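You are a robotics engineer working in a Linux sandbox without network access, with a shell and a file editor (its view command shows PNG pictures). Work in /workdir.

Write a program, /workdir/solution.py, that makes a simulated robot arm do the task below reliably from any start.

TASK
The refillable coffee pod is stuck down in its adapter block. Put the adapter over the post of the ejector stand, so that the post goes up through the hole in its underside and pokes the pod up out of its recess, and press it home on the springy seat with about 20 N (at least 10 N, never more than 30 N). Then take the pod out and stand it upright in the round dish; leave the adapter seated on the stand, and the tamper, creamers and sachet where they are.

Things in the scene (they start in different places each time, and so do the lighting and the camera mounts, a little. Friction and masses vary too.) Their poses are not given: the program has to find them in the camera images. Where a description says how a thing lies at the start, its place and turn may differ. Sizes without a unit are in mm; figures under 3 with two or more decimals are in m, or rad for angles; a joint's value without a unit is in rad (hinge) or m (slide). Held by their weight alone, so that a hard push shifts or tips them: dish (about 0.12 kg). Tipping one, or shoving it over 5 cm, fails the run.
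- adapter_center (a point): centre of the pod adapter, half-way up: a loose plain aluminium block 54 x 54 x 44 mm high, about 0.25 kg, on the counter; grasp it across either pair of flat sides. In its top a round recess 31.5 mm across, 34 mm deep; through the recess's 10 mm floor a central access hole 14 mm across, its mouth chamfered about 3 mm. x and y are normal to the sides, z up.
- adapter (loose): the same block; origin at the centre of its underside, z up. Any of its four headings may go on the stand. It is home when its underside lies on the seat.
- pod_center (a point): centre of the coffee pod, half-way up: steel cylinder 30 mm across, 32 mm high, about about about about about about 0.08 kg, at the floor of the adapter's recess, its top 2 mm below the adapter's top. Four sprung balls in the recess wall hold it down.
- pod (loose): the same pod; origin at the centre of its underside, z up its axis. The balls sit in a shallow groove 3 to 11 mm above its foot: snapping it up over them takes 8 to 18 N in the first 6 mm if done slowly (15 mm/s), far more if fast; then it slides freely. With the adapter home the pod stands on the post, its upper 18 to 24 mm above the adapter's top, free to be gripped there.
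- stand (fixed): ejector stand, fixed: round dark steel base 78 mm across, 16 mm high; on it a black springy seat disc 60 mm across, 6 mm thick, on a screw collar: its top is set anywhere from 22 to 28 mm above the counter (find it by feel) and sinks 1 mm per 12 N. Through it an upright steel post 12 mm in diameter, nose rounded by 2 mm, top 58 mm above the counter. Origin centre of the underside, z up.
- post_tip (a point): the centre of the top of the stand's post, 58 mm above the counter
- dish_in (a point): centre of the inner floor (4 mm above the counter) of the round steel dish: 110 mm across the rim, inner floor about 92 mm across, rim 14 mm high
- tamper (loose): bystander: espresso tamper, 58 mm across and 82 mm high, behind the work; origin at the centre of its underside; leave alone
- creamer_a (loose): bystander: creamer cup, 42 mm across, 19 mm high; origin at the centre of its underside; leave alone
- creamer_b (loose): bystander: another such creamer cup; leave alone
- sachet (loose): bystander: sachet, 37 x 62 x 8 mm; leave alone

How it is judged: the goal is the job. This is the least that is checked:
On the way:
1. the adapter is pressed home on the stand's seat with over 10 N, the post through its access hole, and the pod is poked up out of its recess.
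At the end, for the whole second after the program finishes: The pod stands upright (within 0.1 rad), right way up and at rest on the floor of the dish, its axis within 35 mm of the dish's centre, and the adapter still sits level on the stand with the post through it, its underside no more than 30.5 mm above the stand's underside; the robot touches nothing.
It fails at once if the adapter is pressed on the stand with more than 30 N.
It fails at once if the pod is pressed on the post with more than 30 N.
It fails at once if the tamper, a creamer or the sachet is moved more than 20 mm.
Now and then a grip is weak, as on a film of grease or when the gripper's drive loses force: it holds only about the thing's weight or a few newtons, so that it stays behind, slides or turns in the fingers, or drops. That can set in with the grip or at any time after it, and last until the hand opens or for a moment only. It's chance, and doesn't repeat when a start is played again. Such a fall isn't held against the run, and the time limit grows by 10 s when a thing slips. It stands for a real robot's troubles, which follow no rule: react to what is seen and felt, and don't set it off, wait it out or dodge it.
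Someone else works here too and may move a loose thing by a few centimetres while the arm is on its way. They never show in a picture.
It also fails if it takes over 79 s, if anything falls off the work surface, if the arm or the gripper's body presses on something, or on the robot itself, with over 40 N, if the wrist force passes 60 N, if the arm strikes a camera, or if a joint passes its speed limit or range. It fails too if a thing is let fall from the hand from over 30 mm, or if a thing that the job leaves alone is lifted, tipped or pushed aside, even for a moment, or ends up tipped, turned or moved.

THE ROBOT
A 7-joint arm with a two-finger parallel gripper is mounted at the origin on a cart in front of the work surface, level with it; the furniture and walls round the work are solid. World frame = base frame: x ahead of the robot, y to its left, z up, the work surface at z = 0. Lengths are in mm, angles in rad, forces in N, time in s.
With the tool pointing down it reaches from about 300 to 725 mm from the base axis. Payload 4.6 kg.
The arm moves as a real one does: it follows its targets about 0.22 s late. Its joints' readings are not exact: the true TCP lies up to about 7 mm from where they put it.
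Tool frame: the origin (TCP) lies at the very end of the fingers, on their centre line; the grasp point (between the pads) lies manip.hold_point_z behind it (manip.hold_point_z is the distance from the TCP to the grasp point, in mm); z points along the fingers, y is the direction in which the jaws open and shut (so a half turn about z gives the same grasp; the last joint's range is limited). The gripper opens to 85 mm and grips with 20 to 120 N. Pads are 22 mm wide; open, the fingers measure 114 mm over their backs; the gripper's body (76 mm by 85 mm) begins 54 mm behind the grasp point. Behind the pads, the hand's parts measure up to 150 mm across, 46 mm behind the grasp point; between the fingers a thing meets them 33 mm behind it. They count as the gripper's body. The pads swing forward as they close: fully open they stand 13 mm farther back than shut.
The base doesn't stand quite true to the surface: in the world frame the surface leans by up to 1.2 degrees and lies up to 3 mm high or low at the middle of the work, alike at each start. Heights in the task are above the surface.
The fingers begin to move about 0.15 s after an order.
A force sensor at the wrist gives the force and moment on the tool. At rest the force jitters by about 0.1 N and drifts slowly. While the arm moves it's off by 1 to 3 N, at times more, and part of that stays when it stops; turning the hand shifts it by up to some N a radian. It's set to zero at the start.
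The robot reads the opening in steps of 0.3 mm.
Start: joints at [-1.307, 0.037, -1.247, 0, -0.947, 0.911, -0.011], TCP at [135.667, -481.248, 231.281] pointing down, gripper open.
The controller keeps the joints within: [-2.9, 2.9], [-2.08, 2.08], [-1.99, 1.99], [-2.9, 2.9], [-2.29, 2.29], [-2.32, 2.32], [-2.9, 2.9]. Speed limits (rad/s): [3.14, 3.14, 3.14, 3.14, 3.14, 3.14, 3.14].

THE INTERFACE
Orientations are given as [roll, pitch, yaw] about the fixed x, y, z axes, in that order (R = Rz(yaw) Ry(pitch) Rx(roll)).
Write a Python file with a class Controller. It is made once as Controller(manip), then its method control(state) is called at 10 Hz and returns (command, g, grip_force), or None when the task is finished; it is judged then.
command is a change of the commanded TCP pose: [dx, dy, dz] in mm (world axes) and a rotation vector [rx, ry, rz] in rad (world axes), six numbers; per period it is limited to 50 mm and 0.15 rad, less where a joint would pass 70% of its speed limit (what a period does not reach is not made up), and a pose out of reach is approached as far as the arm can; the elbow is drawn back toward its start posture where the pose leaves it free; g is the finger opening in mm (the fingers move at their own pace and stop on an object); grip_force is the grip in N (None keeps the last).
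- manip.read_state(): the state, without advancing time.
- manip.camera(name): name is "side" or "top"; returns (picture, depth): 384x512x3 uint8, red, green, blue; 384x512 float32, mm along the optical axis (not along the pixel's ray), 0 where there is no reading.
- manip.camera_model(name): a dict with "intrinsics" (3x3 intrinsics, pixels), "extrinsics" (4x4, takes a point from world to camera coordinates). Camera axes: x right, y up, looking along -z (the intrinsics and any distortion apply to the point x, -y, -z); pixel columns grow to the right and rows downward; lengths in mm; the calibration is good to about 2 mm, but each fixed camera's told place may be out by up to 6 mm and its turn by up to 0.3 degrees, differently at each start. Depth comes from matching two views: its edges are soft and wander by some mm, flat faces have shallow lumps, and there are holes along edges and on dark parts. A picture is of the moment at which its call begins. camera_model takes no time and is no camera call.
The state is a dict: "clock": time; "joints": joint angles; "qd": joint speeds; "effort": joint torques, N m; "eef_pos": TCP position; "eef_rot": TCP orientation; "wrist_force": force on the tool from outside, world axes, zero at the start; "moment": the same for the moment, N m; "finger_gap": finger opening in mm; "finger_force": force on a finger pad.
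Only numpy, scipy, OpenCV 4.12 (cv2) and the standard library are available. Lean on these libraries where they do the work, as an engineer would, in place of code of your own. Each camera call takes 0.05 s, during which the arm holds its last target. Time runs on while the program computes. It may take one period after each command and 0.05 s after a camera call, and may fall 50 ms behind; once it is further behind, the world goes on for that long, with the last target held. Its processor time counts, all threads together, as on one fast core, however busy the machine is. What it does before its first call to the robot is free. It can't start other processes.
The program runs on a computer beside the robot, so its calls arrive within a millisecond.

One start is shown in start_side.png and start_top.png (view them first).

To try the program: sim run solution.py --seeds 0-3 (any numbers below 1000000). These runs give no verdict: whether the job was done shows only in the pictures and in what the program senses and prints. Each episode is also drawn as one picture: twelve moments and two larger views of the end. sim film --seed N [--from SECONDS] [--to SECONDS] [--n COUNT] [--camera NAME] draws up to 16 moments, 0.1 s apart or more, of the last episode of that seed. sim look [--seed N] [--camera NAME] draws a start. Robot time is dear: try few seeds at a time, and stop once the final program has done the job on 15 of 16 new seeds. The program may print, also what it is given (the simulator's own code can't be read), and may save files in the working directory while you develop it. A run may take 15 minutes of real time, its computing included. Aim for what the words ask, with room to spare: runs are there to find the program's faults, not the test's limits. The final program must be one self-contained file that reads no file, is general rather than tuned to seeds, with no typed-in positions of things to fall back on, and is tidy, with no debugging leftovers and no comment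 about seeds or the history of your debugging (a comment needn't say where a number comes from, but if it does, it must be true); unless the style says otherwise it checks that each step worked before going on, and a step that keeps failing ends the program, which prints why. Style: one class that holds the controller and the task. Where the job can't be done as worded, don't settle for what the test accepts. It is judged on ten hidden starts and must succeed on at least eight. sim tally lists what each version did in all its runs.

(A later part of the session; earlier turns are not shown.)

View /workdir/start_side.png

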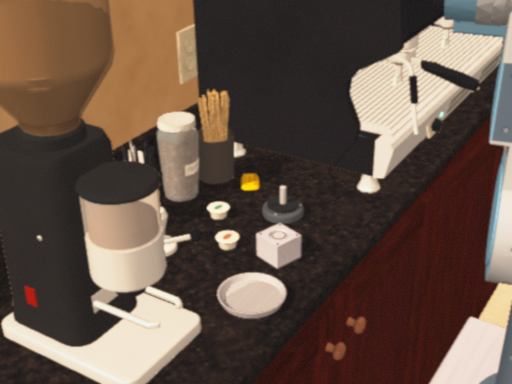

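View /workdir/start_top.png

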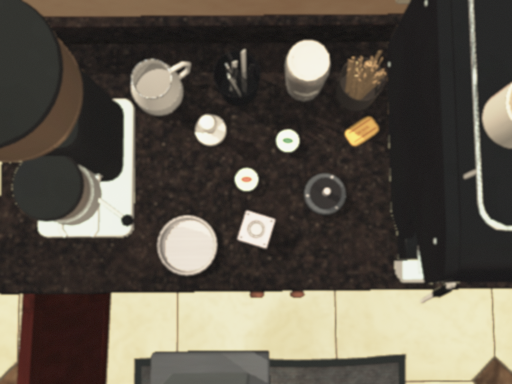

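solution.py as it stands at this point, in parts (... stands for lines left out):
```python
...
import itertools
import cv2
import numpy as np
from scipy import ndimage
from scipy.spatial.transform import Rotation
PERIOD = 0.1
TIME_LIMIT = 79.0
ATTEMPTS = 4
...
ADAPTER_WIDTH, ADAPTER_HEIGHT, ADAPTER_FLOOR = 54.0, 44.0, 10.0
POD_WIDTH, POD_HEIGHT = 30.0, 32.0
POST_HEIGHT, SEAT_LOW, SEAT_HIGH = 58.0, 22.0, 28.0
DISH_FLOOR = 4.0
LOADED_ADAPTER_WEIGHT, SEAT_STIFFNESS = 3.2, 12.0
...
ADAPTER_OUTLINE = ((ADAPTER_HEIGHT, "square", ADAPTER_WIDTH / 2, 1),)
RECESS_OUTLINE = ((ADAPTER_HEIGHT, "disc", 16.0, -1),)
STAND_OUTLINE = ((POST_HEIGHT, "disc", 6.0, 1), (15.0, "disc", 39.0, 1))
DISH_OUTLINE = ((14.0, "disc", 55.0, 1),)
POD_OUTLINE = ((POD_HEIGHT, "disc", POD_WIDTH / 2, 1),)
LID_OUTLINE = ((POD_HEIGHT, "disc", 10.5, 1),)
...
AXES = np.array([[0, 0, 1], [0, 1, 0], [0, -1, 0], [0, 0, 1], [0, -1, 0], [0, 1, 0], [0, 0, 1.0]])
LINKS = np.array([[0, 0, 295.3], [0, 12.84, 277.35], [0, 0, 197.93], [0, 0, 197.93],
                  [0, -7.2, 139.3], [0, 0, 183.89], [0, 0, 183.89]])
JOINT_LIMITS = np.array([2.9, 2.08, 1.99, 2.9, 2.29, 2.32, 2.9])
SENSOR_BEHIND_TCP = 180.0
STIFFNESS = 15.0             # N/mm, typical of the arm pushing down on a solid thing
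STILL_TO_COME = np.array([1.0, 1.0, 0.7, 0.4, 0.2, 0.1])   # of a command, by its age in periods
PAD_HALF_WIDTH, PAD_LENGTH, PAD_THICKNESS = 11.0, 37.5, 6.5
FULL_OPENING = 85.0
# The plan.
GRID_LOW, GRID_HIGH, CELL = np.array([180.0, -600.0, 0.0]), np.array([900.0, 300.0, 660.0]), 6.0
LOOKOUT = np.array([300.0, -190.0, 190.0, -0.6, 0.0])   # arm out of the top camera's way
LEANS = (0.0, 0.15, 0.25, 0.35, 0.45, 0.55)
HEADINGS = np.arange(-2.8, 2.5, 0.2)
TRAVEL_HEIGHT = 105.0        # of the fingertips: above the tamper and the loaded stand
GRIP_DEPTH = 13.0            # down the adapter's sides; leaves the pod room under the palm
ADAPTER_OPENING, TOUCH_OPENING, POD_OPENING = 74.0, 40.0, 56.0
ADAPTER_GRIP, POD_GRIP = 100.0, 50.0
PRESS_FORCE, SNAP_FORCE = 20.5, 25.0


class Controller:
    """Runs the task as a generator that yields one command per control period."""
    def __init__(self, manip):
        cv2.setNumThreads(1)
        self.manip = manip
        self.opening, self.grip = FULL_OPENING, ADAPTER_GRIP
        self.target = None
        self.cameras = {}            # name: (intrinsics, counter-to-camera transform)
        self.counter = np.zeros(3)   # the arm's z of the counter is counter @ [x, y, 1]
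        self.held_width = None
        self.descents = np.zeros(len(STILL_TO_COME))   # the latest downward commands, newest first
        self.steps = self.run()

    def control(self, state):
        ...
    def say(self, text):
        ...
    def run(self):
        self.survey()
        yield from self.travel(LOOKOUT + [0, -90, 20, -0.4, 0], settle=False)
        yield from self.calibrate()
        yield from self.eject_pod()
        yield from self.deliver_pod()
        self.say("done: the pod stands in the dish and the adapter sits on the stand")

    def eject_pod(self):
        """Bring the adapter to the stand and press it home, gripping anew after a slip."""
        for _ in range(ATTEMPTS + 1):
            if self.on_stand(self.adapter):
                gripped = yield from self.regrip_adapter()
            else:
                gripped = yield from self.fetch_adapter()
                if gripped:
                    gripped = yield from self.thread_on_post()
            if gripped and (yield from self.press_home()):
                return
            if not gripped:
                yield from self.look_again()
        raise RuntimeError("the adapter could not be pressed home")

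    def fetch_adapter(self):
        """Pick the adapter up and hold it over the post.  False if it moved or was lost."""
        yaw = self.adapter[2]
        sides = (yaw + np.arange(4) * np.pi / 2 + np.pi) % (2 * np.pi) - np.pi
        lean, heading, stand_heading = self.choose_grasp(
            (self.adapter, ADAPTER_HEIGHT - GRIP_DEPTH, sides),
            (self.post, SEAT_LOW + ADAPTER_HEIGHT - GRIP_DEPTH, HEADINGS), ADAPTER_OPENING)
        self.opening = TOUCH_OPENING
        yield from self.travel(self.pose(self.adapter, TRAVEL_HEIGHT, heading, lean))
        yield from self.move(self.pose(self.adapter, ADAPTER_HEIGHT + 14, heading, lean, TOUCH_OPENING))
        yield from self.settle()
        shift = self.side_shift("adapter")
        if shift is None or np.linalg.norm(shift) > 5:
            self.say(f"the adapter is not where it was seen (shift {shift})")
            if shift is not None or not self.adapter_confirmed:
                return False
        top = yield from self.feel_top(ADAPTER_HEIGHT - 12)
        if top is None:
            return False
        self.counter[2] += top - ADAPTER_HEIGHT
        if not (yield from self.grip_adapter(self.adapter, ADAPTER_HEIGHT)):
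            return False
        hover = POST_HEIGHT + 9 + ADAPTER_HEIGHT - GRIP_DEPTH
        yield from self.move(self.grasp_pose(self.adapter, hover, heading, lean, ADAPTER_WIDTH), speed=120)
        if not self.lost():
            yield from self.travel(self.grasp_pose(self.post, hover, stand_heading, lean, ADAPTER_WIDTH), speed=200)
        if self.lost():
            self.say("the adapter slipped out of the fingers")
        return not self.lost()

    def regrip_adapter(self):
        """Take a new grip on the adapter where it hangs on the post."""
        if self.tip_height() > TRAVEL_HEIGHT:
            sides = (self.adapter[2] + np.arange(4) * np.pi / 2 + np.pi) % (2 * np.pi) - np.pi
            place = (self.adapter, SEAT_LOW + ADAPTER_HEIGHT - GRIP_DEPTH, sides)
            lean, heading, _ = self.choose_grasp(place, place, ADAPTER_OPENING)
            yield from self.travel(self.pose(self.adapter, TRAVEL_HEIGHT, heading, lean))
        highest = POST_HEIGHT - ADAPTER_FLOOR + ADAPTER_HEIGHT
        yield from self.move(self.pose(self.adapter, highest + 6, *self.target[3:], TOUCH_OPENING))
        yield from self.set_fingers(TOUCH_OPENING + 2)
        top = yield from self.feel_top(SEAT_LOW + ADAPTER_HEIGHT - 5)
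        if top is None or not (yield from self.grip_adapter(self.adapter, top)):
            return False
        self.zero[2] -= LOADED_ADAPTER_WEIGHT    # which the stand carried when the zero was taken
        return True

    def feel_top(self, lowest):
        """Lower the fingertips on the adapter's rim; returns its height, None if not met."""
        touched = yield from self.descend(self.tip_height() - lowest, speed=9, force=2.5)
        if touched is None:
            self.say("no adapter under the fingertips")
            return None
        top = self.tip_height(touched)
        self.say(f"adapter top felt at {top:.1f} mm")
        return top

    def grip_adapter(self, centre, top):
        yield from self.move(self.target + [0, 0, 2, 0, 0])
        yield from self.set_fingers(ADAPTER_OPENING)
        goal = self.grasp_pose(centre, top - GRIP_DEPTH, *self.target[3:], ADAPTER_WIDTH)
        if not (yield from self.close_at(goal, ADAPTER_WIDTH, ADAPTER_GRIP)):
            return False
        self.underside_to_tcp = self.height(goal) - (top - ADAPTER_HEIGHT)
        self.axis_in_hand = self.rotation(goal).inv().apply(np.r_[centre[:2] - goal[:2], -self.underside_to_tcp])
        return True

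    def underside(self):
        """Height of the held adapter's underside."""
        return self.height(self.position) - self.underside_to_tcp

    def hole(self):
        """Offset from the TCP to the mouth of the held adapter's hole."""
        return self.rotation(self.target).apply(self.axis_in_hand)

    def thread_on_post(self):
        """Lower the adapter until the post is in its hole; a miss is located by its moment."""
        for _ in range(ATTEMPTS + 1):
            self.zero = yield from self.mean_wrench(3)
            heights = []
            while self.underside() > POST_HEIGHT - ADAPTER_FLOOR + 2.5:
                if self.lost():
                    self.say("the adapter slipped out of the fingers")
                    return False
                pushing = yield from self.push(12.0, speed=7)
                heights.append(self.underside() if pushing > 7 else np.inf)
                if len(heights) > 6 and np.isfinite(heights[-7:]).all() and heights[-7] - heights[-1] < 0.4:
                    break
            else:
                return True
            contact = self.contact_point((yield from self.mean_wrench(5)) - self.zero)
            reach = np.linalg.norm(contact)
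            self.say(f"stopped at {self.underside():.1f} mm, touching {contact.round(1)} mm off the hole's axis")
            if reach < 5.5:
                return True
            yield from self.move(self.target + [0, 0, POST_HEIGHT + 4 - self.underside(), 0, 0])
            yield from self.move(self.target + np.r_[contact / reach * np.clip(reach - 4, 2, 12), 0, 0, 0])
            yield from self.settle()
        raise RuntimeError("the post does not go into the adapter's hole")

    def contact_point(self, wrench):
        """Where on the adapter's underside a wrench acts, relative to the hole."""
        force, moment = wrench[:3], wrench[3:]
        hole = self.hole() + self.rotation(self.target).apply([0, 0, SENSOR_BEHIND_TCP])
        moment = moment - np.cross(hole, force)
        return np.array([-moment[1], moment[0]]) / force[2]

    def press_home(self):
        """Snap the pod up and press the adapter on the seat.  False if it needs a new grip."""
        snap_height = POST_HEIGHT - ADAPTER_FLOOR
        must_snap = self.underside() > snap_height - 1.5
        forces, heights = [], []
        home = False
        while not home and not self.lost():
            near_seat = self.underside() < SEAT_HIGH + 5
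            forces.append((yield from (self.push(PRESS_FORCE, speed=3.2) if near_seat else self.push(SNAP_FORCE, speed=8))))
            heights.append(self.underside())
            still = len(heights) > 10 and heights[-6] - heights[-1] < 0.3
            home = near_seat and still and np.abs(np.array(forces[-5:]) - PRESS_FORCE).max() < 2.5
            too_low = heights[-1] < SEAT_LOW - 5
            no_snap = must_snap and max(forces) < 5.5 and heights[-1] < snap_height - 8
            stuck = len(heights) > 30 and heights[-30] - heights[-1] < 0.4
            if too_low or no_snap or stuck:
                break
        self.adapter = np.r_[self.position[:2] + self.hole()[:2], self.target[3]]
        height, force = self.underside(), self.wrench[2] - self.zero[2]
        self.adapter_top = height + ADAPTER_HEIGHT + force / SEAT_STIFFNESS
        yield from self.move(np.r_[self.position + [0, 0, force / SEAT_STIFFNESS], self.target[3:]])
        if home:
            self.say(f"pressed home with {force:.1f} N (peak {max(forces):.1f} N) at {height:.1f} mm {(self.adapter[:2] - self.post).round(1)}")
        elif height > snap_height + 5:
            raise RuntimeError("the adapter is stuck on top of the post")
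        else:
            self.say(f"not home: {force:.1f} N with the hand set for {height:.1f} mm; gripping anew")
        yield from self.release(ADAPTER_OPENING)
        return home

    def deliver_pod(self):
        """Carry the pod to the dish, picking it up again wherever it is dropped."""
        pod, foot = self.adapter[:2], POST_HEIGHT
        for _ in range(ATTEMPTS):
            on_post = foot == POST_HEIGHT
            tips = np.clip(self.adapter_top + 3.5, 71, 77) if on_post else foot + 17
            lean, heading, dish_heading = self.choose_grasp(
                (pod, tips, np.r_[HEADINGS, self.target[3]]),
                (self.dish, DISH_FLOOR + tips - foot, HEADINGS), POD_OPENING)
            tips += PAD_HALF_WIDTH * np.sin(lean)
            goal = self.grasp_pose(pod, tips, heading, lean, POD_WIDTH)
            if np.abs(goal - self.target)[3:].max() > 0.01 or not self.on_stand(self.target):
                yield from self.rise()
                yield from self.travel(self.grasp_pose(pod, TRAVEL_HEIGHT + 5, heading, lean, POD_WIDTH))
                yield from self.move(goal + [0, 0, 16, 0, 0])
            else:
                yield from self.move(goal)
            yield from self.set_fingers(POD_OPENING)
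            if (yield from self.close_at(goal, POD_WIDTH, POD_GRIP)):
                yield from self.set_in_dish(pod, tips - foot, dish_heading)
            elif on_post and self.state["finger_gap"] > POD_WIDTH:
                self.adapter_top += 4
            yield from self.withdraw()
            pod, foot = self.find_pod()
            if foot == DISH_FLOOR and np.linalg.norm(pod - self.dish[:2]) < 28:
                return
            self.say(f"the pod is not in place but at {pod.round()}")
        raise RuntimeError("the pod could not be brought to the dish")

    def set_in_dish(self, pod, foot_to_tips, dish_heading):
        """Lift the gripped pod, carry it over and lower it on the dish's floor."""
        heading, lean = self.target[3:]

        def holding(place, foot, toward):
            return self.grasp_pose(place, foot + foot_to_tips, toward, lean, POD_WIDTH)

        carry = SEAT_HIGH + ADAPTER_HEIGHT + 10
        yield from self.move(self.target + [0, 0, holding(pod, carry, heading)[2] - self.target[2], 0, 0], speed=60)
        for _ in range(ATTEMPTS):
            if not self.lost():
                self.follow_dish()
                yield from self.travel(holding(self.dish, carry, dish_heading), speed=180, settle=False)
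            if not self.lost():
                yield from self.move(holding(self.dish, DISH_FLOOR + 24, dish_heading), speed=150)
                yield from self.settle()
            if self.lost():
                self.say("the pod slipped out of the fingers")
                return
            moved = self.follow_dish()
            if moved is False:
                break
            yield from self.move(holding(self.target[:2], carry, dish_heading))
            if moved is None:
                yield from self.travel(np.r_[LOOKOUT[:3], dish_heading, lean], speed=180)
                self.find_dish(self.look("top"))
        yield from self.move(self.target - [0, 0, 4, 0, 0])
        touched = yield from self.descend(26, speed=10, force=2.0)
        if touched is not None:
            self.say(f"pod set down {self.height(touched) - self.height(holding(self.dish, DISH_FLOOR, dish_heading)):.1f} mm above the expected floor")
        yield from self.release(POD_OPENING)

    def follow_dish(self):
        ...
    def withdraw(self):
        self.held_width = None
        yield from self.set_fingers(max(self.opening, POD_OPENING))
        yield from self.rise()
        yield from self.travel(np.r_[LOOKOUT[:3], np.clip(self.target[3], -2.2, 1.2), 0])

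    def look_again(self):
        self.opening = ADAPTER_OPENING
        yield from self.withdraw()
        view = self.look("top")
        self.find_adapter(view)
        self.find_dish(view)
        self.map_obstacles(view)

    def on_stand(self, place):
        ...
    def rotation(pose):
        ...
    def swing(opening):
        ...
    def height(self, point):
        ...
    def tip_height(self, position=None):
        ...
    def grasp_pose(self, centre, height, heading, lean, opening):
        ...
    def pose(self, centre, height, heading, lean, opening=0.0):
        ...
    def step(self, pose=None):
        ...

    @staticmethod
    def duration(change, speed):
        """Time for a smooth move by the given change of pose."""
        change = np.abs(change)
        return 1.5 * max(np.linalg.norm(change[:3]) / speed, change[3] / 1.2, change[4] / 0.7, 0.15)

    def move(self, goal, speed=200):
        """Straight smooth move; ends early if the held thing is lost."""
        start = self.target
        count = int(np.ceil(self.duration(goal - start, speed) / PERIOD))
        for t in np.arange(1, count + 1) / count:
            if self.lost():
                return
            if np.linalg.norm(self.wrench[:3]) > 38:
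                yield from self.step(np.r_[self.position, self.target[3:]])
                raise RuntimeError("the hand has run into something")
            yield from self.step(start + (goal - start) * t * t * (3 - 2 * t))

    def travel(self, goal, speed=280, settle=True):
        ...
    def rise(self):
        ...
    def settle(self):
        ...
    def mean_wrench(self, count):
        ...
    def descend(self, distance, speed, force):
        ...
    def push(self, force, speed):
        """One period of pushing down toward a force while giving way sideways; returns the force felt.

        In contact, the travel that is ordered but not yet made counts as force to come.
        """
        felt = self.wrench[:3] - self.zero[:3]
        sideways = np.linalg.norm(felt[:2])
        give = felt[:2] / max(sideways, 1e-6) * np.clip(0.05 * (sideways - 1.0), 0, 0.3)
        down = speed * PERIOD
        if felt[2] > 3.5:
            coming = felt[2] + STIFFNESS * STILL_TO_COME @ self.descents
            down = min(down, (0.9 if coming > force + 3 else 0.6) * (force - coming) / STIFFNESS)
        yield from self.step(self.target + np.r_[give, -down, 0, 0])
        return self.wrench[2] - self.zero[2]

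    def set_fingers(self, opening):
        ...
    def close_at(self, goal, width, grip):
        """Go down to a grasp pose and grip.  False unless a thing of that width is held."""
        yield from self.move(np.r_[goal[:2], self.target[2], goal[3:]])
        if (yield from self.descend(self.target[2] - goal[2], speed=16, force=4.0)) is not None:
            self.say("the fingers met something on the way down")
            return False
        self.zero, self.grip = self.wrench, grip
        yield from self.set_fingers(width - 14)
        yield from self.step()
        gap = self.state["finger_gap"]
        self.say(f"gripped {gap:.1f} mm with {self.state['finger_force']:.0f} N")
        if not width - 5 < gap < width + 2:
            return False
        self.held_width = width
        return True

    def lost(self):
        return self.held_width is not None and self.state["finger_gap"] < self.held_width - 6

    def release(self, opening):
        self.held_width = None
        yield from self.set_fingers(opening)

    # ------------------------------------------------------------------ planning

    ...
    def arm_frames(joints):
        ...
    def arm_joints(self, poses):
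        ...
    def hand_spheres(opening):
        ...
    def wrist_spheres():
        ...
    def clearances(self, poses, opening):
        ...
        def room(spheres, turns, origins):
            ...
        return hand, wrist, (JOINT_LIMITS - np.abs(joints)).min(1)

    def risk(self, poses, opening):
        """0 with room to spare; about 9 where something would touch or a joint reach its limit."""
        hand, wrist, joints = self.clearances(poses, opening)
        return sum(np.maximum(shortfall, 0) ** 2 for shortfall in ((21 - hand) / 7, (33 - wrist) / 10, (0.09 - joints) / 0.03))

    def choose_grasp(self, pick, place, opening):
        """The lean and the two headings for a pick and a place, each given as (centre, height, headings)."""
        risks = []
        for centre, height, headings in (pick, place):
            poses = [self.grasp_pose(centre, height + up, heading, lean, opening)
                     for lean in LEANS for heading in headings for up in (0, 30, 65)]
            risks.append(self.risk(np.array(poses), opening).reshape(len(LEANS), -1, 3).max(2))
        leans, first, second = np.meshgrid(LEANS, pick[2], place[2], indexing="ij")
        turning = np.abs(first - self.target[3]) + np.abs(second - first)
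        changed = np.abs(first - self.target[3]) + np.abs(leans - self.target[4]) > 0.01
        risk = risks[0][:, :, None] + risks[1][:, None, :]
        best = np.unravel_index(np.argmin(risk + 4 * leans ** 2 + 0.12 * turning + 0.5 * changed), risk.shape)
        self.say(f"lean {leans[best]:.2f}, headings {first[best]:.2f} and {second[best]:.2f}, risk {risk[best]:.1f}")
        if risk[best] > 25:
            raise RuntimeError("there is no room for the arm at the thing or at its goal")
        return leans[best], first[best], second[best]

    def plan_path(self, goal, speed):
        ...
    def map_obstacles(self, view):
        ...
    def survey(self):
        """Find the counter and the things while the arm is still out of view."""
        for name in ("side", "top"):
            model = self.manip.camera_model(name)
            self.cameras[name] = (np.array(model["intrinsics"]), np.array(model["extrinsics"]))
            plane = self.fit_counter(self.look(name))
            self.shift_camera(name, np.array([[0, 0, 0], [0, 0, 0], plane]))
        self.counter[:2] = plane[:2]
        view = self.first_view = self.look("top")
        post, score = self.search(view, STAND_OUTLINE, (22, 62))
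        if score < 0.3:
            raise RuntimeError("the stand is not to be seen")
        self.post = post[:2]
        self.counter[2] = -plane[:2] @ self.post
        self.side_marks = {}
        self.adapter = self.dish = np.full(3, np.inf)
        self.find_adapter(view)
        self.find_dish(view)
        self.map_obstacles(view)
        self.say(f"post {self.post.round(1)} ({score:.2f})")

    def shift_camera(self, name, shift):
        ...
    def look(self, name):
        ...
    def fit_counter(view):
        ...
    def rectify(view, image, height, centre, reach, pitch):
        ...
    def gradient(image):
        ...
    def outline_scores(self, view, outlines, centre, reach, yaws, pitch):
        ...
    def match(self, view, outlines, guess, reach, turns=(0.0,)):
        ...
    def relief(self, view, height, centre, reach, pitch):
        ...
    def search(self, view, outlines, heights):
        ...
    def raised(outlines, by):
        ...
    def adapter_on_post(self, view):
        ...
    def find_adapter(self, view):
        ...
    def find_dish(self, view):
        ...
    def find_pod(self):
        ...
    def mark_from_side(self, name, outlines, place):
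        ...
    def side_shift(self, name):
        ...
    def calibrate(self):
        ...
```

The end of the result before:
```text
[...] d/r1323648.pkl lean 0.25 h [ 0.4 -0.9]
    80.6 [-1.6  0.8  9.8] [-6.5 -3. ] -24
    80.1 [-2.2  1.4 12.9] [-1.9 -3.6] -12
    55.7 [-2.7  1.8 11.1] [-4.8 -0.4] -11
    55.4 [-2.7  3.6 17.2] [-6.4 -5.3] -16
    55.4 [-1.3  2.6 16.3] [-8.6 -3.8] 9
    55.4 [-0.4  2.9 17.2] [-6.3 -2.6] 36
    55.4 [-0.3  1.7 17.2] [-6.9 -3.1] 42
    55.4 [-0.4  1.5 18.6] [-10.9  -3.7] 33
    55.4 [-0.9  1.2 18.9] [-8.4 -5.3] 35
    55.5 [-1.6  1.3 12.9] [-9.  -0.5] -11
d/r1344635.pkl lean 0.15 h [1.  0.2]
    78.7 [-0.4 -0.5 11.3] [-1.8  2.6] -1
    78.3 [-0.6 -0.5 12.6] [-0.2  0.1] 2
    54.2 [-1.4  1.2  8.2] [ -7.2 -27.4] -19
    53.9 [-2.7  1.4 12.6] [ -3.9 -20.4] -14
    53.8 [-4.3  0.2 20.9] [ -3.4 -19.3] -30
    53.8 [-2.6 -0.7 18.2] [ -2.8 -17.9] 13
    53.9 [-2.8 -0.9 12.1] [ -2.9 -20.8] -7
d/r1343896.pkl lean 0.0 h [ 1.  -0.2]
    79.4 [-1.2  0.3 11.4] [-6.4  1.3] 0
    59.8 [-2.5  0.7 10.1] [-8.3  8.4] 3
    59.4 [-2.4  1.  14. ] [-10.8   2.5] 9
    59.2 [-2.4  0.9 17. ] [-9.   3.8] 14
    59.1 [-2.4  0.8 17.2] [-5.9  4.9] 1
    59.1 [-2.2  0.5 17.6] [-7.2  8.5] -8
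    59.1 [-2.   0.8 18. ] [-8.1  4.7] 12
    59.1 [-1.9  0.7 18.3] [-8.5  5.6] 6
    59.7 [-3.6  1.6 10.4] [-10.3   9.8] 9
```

```bash
cd /workdir; cat > ed.py <<'E'
s=open('solution.py').read()
def between(a,b,new):
    global s
    i=s.index(a);j=s.index(b,i);s=s[:i]+new+s[j:]
def rep(a,b):
    global s
    assert s.count(a)==1,(a,s.count(a));s=s.replace(a,b)
def save(): open('solution.py','w').write(s)
E
python3 - <<'E'
exec(open('ed.py').read())
between("    def eject_pod(","    def regrip_adapter",'''    def eject_pod(self):
        """Bring the adapter to the stand and press it home, gripping anew after a slip."""
        for _ in range(ATTEMPTS + 1):
            if self.on_stand(self.adapter):
                ready = yield from self.regrip_adapter()
            else:
                ready = (yield from self.pick_adapter()) and (yield from self.carry_adapter())
            if not ready:
                yield from self.look_again()
            elif (yield from self.press_home()):
                return
        raise RuntimeError("the adapter could not be pressed home")

    def pick_adapter(self):
        """Grip the adapter on the counter.  False if it is not where it was seen."""
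        lean, heading, self.stand_heading = self.choose_grasp(
            ADAPTER_OPENING, (self.adapter, ADAPTER_HEIGHT - GRIP_DEPTH, self.adapter_sides()),
            (self.post, SEAT_LOW + ADAPTER_HEIGHT - GRIP_DEPTH, HEADINGS), (self.dish, POD_HEIGHT - 8, HEADINGS))
        self.opening = TOUCH_OPENING
        yield from self.travel(self.pose(self.adapter, TRAVEL_HEIGHT, heading, lean), settle=False)
        yield from self.move(self.pose(self.adapter, ADAPTER_HEIGHT + 15, heading, lean, TOUCH_OPENING))
        yield from self.settle()
        shift = self.side_shift("adapter")
        if (not self.adapter_confirmed) if shift is None else np.linalg.norm(shift) > 5:
            self.say("the adapter is not where it was seen")
            return False
        top = yield from self.feel_top(ADAPTER_HEIGHT - 12, speed=8)
        if top is None:
            return False
        self.counter[2] += top - ADAPTER_HEIGHT
        return (yield from self.grip_adapter(ADAPTER_HEIGHT))

    def adapter_sides(self):
        return (self.adapter[2] + np.arange(4) * np.pi / 2 + np.pi) % (2 * np.pi) - np.pi

    def carry_adapter(self):
        """Take the gripped adapter to the stand and thread it on the post.  False if it needs picking anew."""
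        heading, lean = self.target[3:]
        tips = POST_HEIGHT + SLIP_ROOM + ADAPTER_HEIGHT - GRIP_DEPTH
        over_counter = self.grasp_pose(self.adapter, tips, heading, lean, ADAPTER_WIDTH)
        yield from self.move(over_counter, speed=120, firm=True)
        if not self.weakened:
            yield from self.travel(self.grasp_pose(self.post, tips, self.stand_heading, lean, ADAPTER_WIDTH), speed=200)
            if not self.weakened and (yield from self.thread_on_post()):
                return True
            if not self.lost():
                yield from self.move(np.r_[self.target[:2], max(self.target[2], over_counter[2]), self.target[3:]])
                yield from self.travel(over_counter, speed=200)
        if not self.lost():
            self.say("the hold on the adapter is poor: setting it down")
            yield from self.move(self.target - [0, 0, max(self.underside(self.target) - SLIP_ROOM - 2, 0), 0, 0])
            yield from self.settle()
            yield from self.descend(self.underside(self.target) + 2, speed=10, force=5.0)
        else:
            self.say("the adapter slipped out of the fingers")
        return False

''')
between("    def regrip_adapter","    def contact_point",'''    def regrip_adapter(self):
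        """Take a new grip on the adapter where it hangs on the post."""
        if not self.on_stand(self.target):
            place = (self.adapter, SEAT_LOW + ADAPTER_HEIGHT - GRIP_DEPTH, self.adapter_sides())
            lean, heading, _ = self.choose_grasp(ADAPTER_OPENING, place, place)
            yield from self.travel(self.pose(self.adapter, TRAVEL_HEIGHT, heading, lean))
        highest = POST_HEIGHT - ADAPTER_FLOOR + ADAPTER_HEIGHT
        yield from self.move(self.pose(self.adapter, highest + 6, *self.target[3:], TOUCH_OPENING))
        yield from self.settle()
        yield from self.set_fingers(TOUCH_OPENING + 2)
        top = yield from self.feel_top(SEAT_LOW + ADAPTER_HEIGHT - 5, speed=7)
        if top is None or not (yield from self.grip_adapter(top)):
            return False
        self.zero[2] -= LOADED_ADAPTER_WEIGHT    # which the stand carried when the zero was taken
        return True

    def feel_top(self, lowest, speed):
        """Lower the fingertips on the adapter's rim; returns its height, None if not met."""
        touched = yield from self.descend(self.tip_height() - lowest, speed, force=2.5)
        if touched is None:
            self.say("no adapter under the fingertips")
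            return None
        top = self.tip_height(touched)
        self.say(f"adapter top felt at {top:.1f} mm")
        return top

    def grip_adapter(self, top):
        yield from self.move(self.target + [0, 0, 2, 0, 0])
        yield from self.set_fingers(ADAPTER_OPENING)
        goal = self.grasp_pose(self.adapter, top - GRIP_DEPTH, *self.target[3:], ADAPTER_WIDTH)
        self.underside_to_tcp = self.height(goal) - (top - ADAPTER_HEIGHT)
        self.hole_in_hand = self.rotation(goal).inv().apply(np.r_[self.adapter[:2] - goal[:2], -self.underside_to_tcp])
        self.last_resistance = 0.0
        return (yield from self.close_at(goal, ADAPTER_WIDTH, ADAPTER_GRIP))

    def underside(self, position=None):
        """Height of the held adapter's underside, provided that it has not slid."""
        return self.height(self.position if position is None else position) - self.underside_to_tcp

    def hole(self):
        """Offset from the TCP to the mouth of the held adapter's hole."""
        return self.rotation(self.target).apply(self.hole_in_hand)

    def thread_on_post(self):
        """Lower the adapter until the post is in its hole, probing the likeliest places in turn."""
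        self.peek()
        start = self.target[:2]
        shifts = np.dstack(np.meshgrid(*[np.arange(-15.0, 16.0)] * 2))

        def near(centre, spread):
            return np.exp(-((shifts - centre) ** 2).sum(2) / (2 * spread ** 2))

        belief, blocked_at = near(0, 6), None
        for _ in range(9):
            self.zero = yield from self.mean_wrench(3)
            if (yield from self.probe(blocked_at)):
                return True
            if self.lost() or self.underside() > POST_HEIGHT + 3.5:
                return False
            blocked_at, tried = blocked_at or self.underside(), self.position[:2] - start
            contact = self.contact_point((yield from self.mean_wrench(3)) - self.zero)
            self.say(f"missed the hole at {tried.round(1)}, height {self.underside():.1f} mm {contact.round(1)}")
            belief *= near(tried + contact, 12) * (1 - near(tried, 3.5)) ** 2
            likeliest = shifts.reshape(-1, 2)[np.argmax(ndimage.gaussian_filter(belief, 2.5, mode="constant"))]
            yield from self.move(np.r_[self.position + [0, 0, blocked_at + 2.5 - self.underside()], self.target[3:]])
            yield from self.move(np.r_[start + likeliest, self.target[2:]])
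            yield from self.settle()
        return False

    def probe(self, blocked_at):
        """Push down; True once the adapter is below the post's top, False if it rests on it.

        The first probe pushes hard enough to move the pod, which tells it from the adapter's underside.
        """
        heights = []
        while self.underside() > POST_HEIGHT - ADAPTER_FLOOR + 1:
            level = blocked_at is not None and self.underside() > blocked_at - 1.2
            force = 12.0 if level else SNAP_FORCE
            speed = 10 if self.underside() > POST_HEIGHT + 7 else 6
            pushing = yield from self.push(force, speed)
            heights.append(self.underside() if pushing > force - 4 else np.inf)
            wait = 3 if level else 7
            if self.lost() or (len(heights) > wait and max(heights[-wait:]) < self.underside() + 0.15):
                return False
        return True

    def peek(self):
        h = self.underside()
        c = np.r_[self.position[:2] + self.hole()[:2], self.target[3]]
        for name in ("top", "side"):
            f, sc = self.match(self.look(name), self.raised(ADAPTER_OUTLINE + RECESS_OUTLINE, h), c + np.r_[0 if name == "top" else self.side_post - self.post, 0][[0, -2, -1]], 14)
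            self.say(f"peek {name} {(f[:2] - (self.post if name == 'top' else self.side_post)).round(1)} {sc:.2f}")

''')
between("    def press_home(","        self.adapter = np.r_[self.position",'''    def press_home(self):
        """Snap the pod up and press the adapter on the seat.  False if it needs a new grip."""
        forces, heights = np.zeros(0), np.zeros(0)
        home = near_seat = False
        while not home and not self.lost():
            near_seat |= self.underside() < max(SEAT_HIGH + 5, self.last_resistance - 12)
            pushing = yield from (self.push(PRESS_FORCE, speed=3.2) if near_seat else self.push(SNAP_FORCE, speed=8))
            forces, heights = np.r_[forces, pushing], np.r_[heights, self.underside()]
            home = (near_seat and len(heights) > 10 and heights[-6] - heights[-1] < 0.3
                    and np.abs(forces[-5:] - PRESS_FORCE).max() < 2.0)
            # Past the snap the pod runs freely, so a drag that lasts is the fingers sliding.
            dragging = (heights[-1] < min(heights[0], POST_HEIGHT - ADAPTER_FLOOR) - 11
                        and forces[heights < heights[-1] + 9].min() > 4)
            stuck = len(heights) > 30 and heights[-30] - heights[-1] < 0.4
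            if dragging or stuck or heights[-1] < SEAT_LOW - 5 or self.weak():
                break
''')
rep('''        elif height > snap_height + 5:
            raise RuntimeError("the adapter is stuck on top of the post")
''','')
rep("peak {max(forces):.1f}","peak {forces.max(initial=0):.1f}")
rep('''        down = speed * PERIOD
''','''        down = speed * PERIOD
        if felt[2] > 6:
            self.last_resistance = self.underside()
''')
rep('''            lean, heading, dish_heading = self.choose_grasp(
                (pod, tips, np.r_[HEADINGS, self.target[3]]),
                (self.dish, DISH_FLOOR + tips - foot, HEADINGS), POD_OPENING)''','''            lean, heading, dish_heading = self.choose_grasp(
                POD_OPENING, (pod, tips, np.r_[HEADINGS, self.target[3]]), (self.dish, DISH_FLOOR + tips - foot, HEADINGS))''')
rep("3.5, 71, 77","3.5, 72.5, 77")
rep("carry = SEAT_HIGH + ADAPTER_HEIGHT + 10","carry = SEAT_HIGH + ADAPTER_HEIGHT + SLIP_ROOM")
rep("        yield from self.move(self.target + [0, 0, holding(pod, carry, heading)[2] - self.target[2], 0, 0], speed=60)",
'''        for _ in range(12):
            sideways = self.wrench[:2] - self.zero[:2]
            if np.linalg.norm(sideways) < 2:
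                break
            yield from self.step(self.target + np.r_[np.clip(0.15 * sideways, -0.8, 0.8), 0, 0, 0])
        yield from self.move(np.r_[self.target[:2], holding(pod, carry, heading)[2], heading, lean], speed=80)''')
rep("touched = yield from self.descend(26, speed=10, force=2.0)","touched = yield from self.descend(26, speed=8, force=2.0)")
rep('''        self.find_dish(view)
        self.map_obstacles(view)

    def on_stand''','''        self.find_dish(view)

    def on_stand''')
rep('''    def move(self, goal, speed=200):
        """Straight smooth move; ends early if the held thing is lost."""''','''    def move(self, goal, speed=200, firm=False):
        """Straight smooth move; ends early if the held thing is lost or a firm grip weakens."""''')
rep('''            if self.lost():
                return
            if np.linalg''','''            if self.lost() or (firm and self.weakened):
                return
            if np.linalg''')
rep('''        try:
            command''','''        self.weakened |= self.weak()
        try:
            command''')
rep('''        self.held_width = None
        self.descents''','''        self.held_width = None
        self.weakened = False        # whether the present grip has given way at any time
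        self.descents''')
between("        self.zero, self.grip = self.wrench, grip","    def release",'''        self.zero, self.grip = self.wrench, grip
        yield from self.set_fingers(width - 14)
        gap = self.state["finger_gap"]
        self.say(f"gripped {gap:.1f} mm with {self.state['finger_force']:.0f} N")
        if not width - 5 < gap < width + 2:
            return False
        self.held_width, self.weakened = width, False
        return True

    def lost(self):
        return self.held_width is not None and self.state["finger_gap"] < self.held_width - 6

    def weak(self):
        return self.held_width is not None and self.state["finger_force"] < 0.4 * self.grip

''')
between("    def choose_grasp(","        leans, first, second",'''    def choose_grasp(self, opening, pick, place, *later):
        """The lean and the two headings for a pick and a place, each given as (centre, height, headings).

        A lean that also suits the later places is preferred.
        """
        risks = []
        for centre, height, headings in (pick, place, *later):
            poses = [self.grasp_pose(centre, height + up, heading, lean, opening)
                     for lean in LEANS for heading in headings for up in (0, 35, 75)]
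            risks.append(self.risk(np.array(poses), opening).reshape(len(LEANS), -1, 3).max(2))
        unsuited = sum(np.minimum(risk.min(1), 1)[:, None, None] for risk in risks[2:])
''')
rep("np.argmin(risk + 4 * leans ** 2 + 0.12 * turning + 0.5 * changed)","np.argmin(risk + unsuited + 4 * leans ** 2 + 0.15 * turning + changed)")
rep('''ADAPTER_OPENING, TOUCH''','''SLIP_ROOM = 18.0             # kept under a carried thing, which may slide down in the fingers
ADAPTER_OPENING, TOUCH''')
rep('''        self.side_marks = {}
''','''        self.side_marks = {}
        f, sc = self.match(self.look("side"), STAND_OUTLINE, post, 30)
        self.side_post = f[:2]
        self.say(f"side post {(f - post).round(1)} {sc:.2f}")
''')
rep('''        self.opening = ADAPTER_OPENING
        yield from self.withdraw()''','''        yield from self.release(ADAPTER_OPENING)
        yield from self.withdraw()''')
rep('''        self.held_width = None
        yield from self.set_fingers(max(self.opening, POD_OPENING))
''','')
rep('''                self.adapter_top += 4
''','''                self.adapter_top += 4
            yield from self.release(POD_OPENING)
''')
rep('''above the expected floor")
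        yield from self.release(POD_OPENING)
''','''above the expected floor")
''')
rep('''            elif on_post and self.state["finger_gap"] > POD_WIDTH:
                self.adapter_top += 4
            yield from self.release(POD_OPENING)
''','''            elif on_post:
                self.adapter_top += 3
            yield from self.release(max(POD_OPENING, self.state["finger_gap"] + 10))
''')
rep('''        self.held_width = None
        yield from self.set_fingers(opening)''','''        self.held_width, self.weakened = None, False
        yield from self.set_fingers(opening)''')
save()
E
cat solution.py tail.py > dev.py; sim run dev.py --seeds 4-9 | grep -v "side adapter\|side dish\|on post sc\|over post"
```

```text
seed 4: ran (53.17 s, 0.57 s of it while the program computed)
  peaks (forces smoothed over 0.04 s; joint_speed as a share of its limit): {'wrist_N': 24.75, 'joint_speed': 0.51}
  printed:
      0.0 s  side post [1.7 3.7 0. ] 0.57
      0.0 s  adapter [ 660.24 -202.9     0.72] (0.65, 0.60)
      0.0 s  dish [ 454.7 -173.2    0. ] (0.73)
      0.0 s  post [528.9 -69.4] (0.74)
      4.2 s  the top camera is off by [-10.1   4. ] mm (0.64)
      4.2 s  lean 0.00, headings -0.85 and -0.80, risk 0.0
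      6.8 s  side shift adapter [-0.7  2.   0. ] (0.36)
      8.6 s  adapter top felt at 49.9 mm
     11.7 s  gripped 51.3 mm with 106 N
     11.8 s  the hold on the adapter is poor: setting it down
     16.9 s  adapter [ 670.14 -207.48    0.71] (0.64, 0.55)
     16.9 s  dish [ 464.8 -177.2    0. ] (0.73)
     16.9 s  lean 0.00, headings -0.86 and -0.80, risk 0.1
     20.3 s  side shift adapter [-0.9  1.7  0. ] (0.36)
     22.9 s  adapter top felt at 43.9 mm
     26.0 s  gripped 51.3 mm with 106 N
     29.0 s  peek top [12.9  6.7] 0.12
     29.0 s  peek side [-0.1  1.7] 0.42
     40.4 s  pressed home with 19.7 N (peak 19.7 N) at 30.3 mm [ 0.4 -0.5]
     40.8 s  lean 0.00, headings -0.80 and -0.80, risk 0.0
     42.7 s  gripped 27.8 mm with 49 N
     43.4 s  side shift dish [-0.4  0.2  0. ] (0.71)
     45.7 s  side shift dish [-0.   0.2  0. ] (0.63)
     49.1 s  pod set down 0.4 mm above the expected floor
     51.8 s  dish [ 464.8 -177.2    0. ] (0.73)
     51.8 s  pod [0.1 1.  0. ] bump 804 lid 0.45
     51.8 s  done: the pod stands in the dish and the adapter sits on the stand
    log 1304749
seed 5: ran (49.14 s, 0.44 s of it while the program computed)
  peaks (forces smoothed over 0.04 s; joint_speed as a share of its limit): {'wrist_N': 20.8, 'joint_speed': 0.52}
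  printed:
      0.0 s  side post [-2.4  4.5  0. ] 0.62
      0.0 s  adapter [ 528.36 -328.46    0.78] (0.65, 0.57)
      0.0 s  dish [ 503.3 -188.8    0. ] (0.73)
      0.0 s  post [548.1 -24.6] (0.72)
      4.2 s  the top camera is off by [-5.5  2. ] mm (0.63)
      4.2 s  lean 0.55, headings -2.36 and 0.80, risk 0.0
      6.3 s  side shift adapter [-0.1 -0.4  0. ] (0.49)
      8.5 s  adapter top felt at 46.2 mm
     12.0 s  gripped 51.8 mm with 105 N
     17.4 s  peek top [2.4 1.1] 0.33
     17.4 s  peek side [0.7 1.2] 0.23
     32.2 s  pressed home with 19.5 N (peak 20.3 N) at 21.9 mm [-1.4 -0.4]
     32.6 s  lean 0.00, headings 0.80 and 0.80, risk 0.0
     37.5 s  gripped 28.3 mm with 48 N
     38.6 s  side shift dish [ 0.  -0.1  0. ] (0.77)
     41.4 s  side shift dish [-0.1  0.2  0. ] (0.63)
     44.7 s  pod set down 0.5 mm above the expected floor
     47.7 s  dish [ 508.8 -190.9    0. ] (0.73)
     47.7 s  pod [2.  3.5 0. ] bump 625 lid 0.52
     47.7 s  done: the pod stands in the dish and the adapter sits on the stand
    log 1335308
seed 6: ran (56.28 s, 0.47 s of it while the program computed)
  peaks (forces smoothed over 0.04 s; joint_speed as a share of its limit): {'wrist_N': 23.18, 'joint_speed': 0.66}
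  printed:
      0.0 s  side post [ 3.  -0.3  0. ] 0.43
      0.0 s  adapter [ 429.37 -351.08    0.65] (0.64, 0.57)
      0.0 s  dish [ 493.3 -126.2    0. ] (0.72)
      0.0 s  post [659.4 -60.8] (0.72)
      4.2 s  the top camera is off by [-3.7  0.1] mm (0.63)
      4.2 s  lean 0.25, headings -0.92 and -0.40, risk 2.1
      7.0 s  side shift adapter [0.1 1.1 0. ] (0.37)
      9.1 s  adapter top felt at 47.2 mm
     12.4 s  gripped 51.5 mm with 106 N
     16.8 s  peek top [11.3 10.6] 0.07
     16.8 s  peek side [-0.7  1.2] 0.17
     27.9 s  not home: 10.0 N with the hand set for 37.0 mm; gripping anew
     31.0 s  adapter top felt at 91.5 mm
     34.3 s  gripped 51.5 mm with 105 N
     42.8 s  pressed home with 18.8 N (peak 18.9 N) at 23.7 mm [0.  0.8]
     43.2 s  lean 0.25, headings -0.40 and -0.60, risk 0.0
     45.1 s  gripped 28.0 mm with 49 N
     45.8 s  side shift dish [0. 0. 0.] (0.68)
     48.5 s  side shift dish [0.  0.3 0. ] (0.55)
     52.0 s  pod set down -0.3 mm above the expected floor
     54.9 s  dish [ 497.1 -126.2    0. ] (0.72)
     54.9 s  pod [-0.2 -1.8  0. ] bump 546 lid 0.48
     54.9 s  done: the pod stands in the dish and the adapter sits on the stand
    log 1344907
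seed 7: stopped at 89.00 s: out of time (89.0 s, 0.43 s of it while the program computed)
  peaks (forces smoothed over 0.04 s; joint_speed as a share of its limit): {'wrist_N': 16.87, 'joint_speed': 0.65}
  printed:
      0.0 s  side post [-4.6 -4.1  0. ] 0.32
      0.0 s  adapter [ 465.88 -354.4     0.48] (0.62, 0.62)
      0.0 s  dish [490.6 -75.7   0. ] (0.68)
      0.0 s  post [630.   -9.6] (0.74)
      4.3 s  the top camera is off by [-2.6  1.9] mm (0.64)
      4.3 s  lean 0.45, headings -1.09 and 0.20, risk 3.1
      6.9 s  side shift adapter [ 1.  -0.3  0. ] (0.39)
      8.7 s  adapter top felt at 48.8 mm
     12.1 s  gripped 51.8 mm with 105 N
     16.5 s  peek top [1.9 0.4] 0.36
     16.5 s  peek side [ 3.6 10.5] 0.14
     31.3 s  not home: 18.5 N with the hand set for 20.9 mm; gripping anew
     38.3 s  adapter top felt at 65.5 mm
     41.7 s  gripped 51.8 mm with 104 N
     42.1 s  not home: 3.3 N with the hand set for 21.3 mm; gripping anew
     49.0 s  adapter top felt at 65.5 mm
     52.4 s  gripped 51.8 mm with 103 N
     56.7 s  not home: 19.0 N with the hand set for 20.6 mm; gripping anew
     63.7 s  adapter top felt at 65.5 mm
     67.1 s  gripped 51.8 mm with 104 N
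     70.7 s  not home: 9.5 N with the hand set for 17.0 mm; gripping anew
     77.7 s  adapter top felt at 65.5 mm
     81.1 s  gripped 51.8 mm with 103 N
     85.3 s  pressed home with 18.9 N (peak 19.0 N) at 20.5 mm [-1.3  0. ]
     85.7 s  lean 0.45, headings 0.20 and 1.00, risk 0.0
     87.6 s  gripped 27.8 mm with 49 N
     88.3 s  side shift dish [-0.1  0.5  0. ] (0.54)
seed 8: ran (41.25 s, 0.45 s of it while the program computed)
  peaks (forces smoothed over 0.04 s; joint_speed as a share of its limit): {'wrist_N': 28.58, 'joint_speed': 0.55}; upsets: ['dish was moved 16 mm at 3.5 s']
  printed:
      0.0 s  side post [-0.3 -6.7  0. ] 0.59
      0.0 s  adapter [ 452.7  -247.16    1.01] (0.63, 0.55)
      0.0 s  dish [ 605.9 -113.9    0. ] (0.73)
      0.0 s  post [446.5 -68.5] (0.71)
      4.3 s  the top camera is off by [-5.2 -0.2] mm (0.63)
      4.3 s  lean 0.15, headings -2.13 and -2.20, risk 0.0
      6.6 s  side shift adapter [-2.8  1.2  0. ] (0.25)
      8.6 s  adapter top felt at 48.9 mm
     11.8 s  gripped 51.5 mm with 105 N
     14.7 s  peek top [-1.3 -1.7] 0.22
     14.7 s  peek side [-3.8  0.5] 0.28
     27.2 s  pressed home with 20.0 N (peak 20.9 N) at 21.7 mm [0.5 0.7]
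     27.6 s  lean 0.15, headings -2.20 and -2.60, risk 0.0
     29.6 s  gripped 28.0 mm with 49 N
     30.2 s  side shift dish [ 9.1 13.   0. ] (0.68)
     30.2 s  the dish has moved by [ 9. 13.] mm
     33.0 s  side shift dish [-0.6  0.8  0. ] (0.51)
     36.4 s  pod set down 0.9 mm above the expected floor
     39.9 s  dish [ 620.1 -100.7    0. ] (0.73)
     39.9 s  pod [-2.  -2.2  0. ] bump 886 lid 0.46
     39.9 s  done: the pod stands in the dish and the adapter sits on the stand
    log 1323387
seed 9: ran (40.33 s, 0.42 s of it while the program computed)
  peaks (forces smoothed over 0.04 s; joint_speed as a share of its limit): {'wrist_N': 27.0, 'joint_speed': 0.5}; upsets: ['dish was moved 22 mm at 5.0 s']
  printed:
      0.0 s  side post [-5.3  7.1  0. ] 0.55
      0.0 s  adapter [ 438.37 -244.88    1.29] (0.61, 0.57)
      0.0 s  dish [ 474.2 -104.5    0. ] (0.70)
      0.0 s  post [ 564.3 -233.6] (0.74)
      4.1 s  the top camera is off by [2.3 4.3] mm (0.59)
      4.1 s  lean 0.15, headings -1.85 and -1.80, risk 0.0
      6.5 s  side shift adapter [0.1 0.8 0. ] (0.43)
      8.4 s  adapter top felt at 48.7 mm
     11.6 s  gripped 51.5 mm with 104 N
     14.2 s  peek top [11.4  2.3] 0.09
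     14.2 s  peek side [-1.1  1.3] 0.26
     27.1 s  pressed home with 18.8 N (peak 19.0 N) at 25.1 mm [-0.1  0.5]
     27.5 s  lean 0.15, headings -1.80 and -1.80, risk 0.0
     29.4 s  gripped 27.8 mm with 49 N
     30.1 s  side shift dish [-18.6 -10.9   0. ] (0.75)
     30.1 s  the dish has moved by [-19. -11.] mm
     32.8 s  side shift dish [-0.2  0.   0. ] (0.62)
     36.2 s  pod set down -0.4 mm above the expected floor
     38.9 s  dish [ 452.8 -119.5    0. ] (0.70)
     38.9 s  pod [-1.5 -2.5  0. ] bump 459 lid 0.49
     38.9 s  done: the pod stands in the dish and the adapter sits on the stand
    log 1333956
seed 4 drawn, picture: /workdir/pics/film_43_4.png
seed 5 drawn, picture: /workdir/pics/film_43_5.png
seed 6 drawn, picture: /workdir/pics/film_43_6.png
seed 7 drawn, picture: /workdir/pics/film_43_7.png
seed 8 drawn, picture: /workdir/pics/film_43_8.png
seed 9 drawn, picture: /workdir/pics/film_43_9.png
6 run
```

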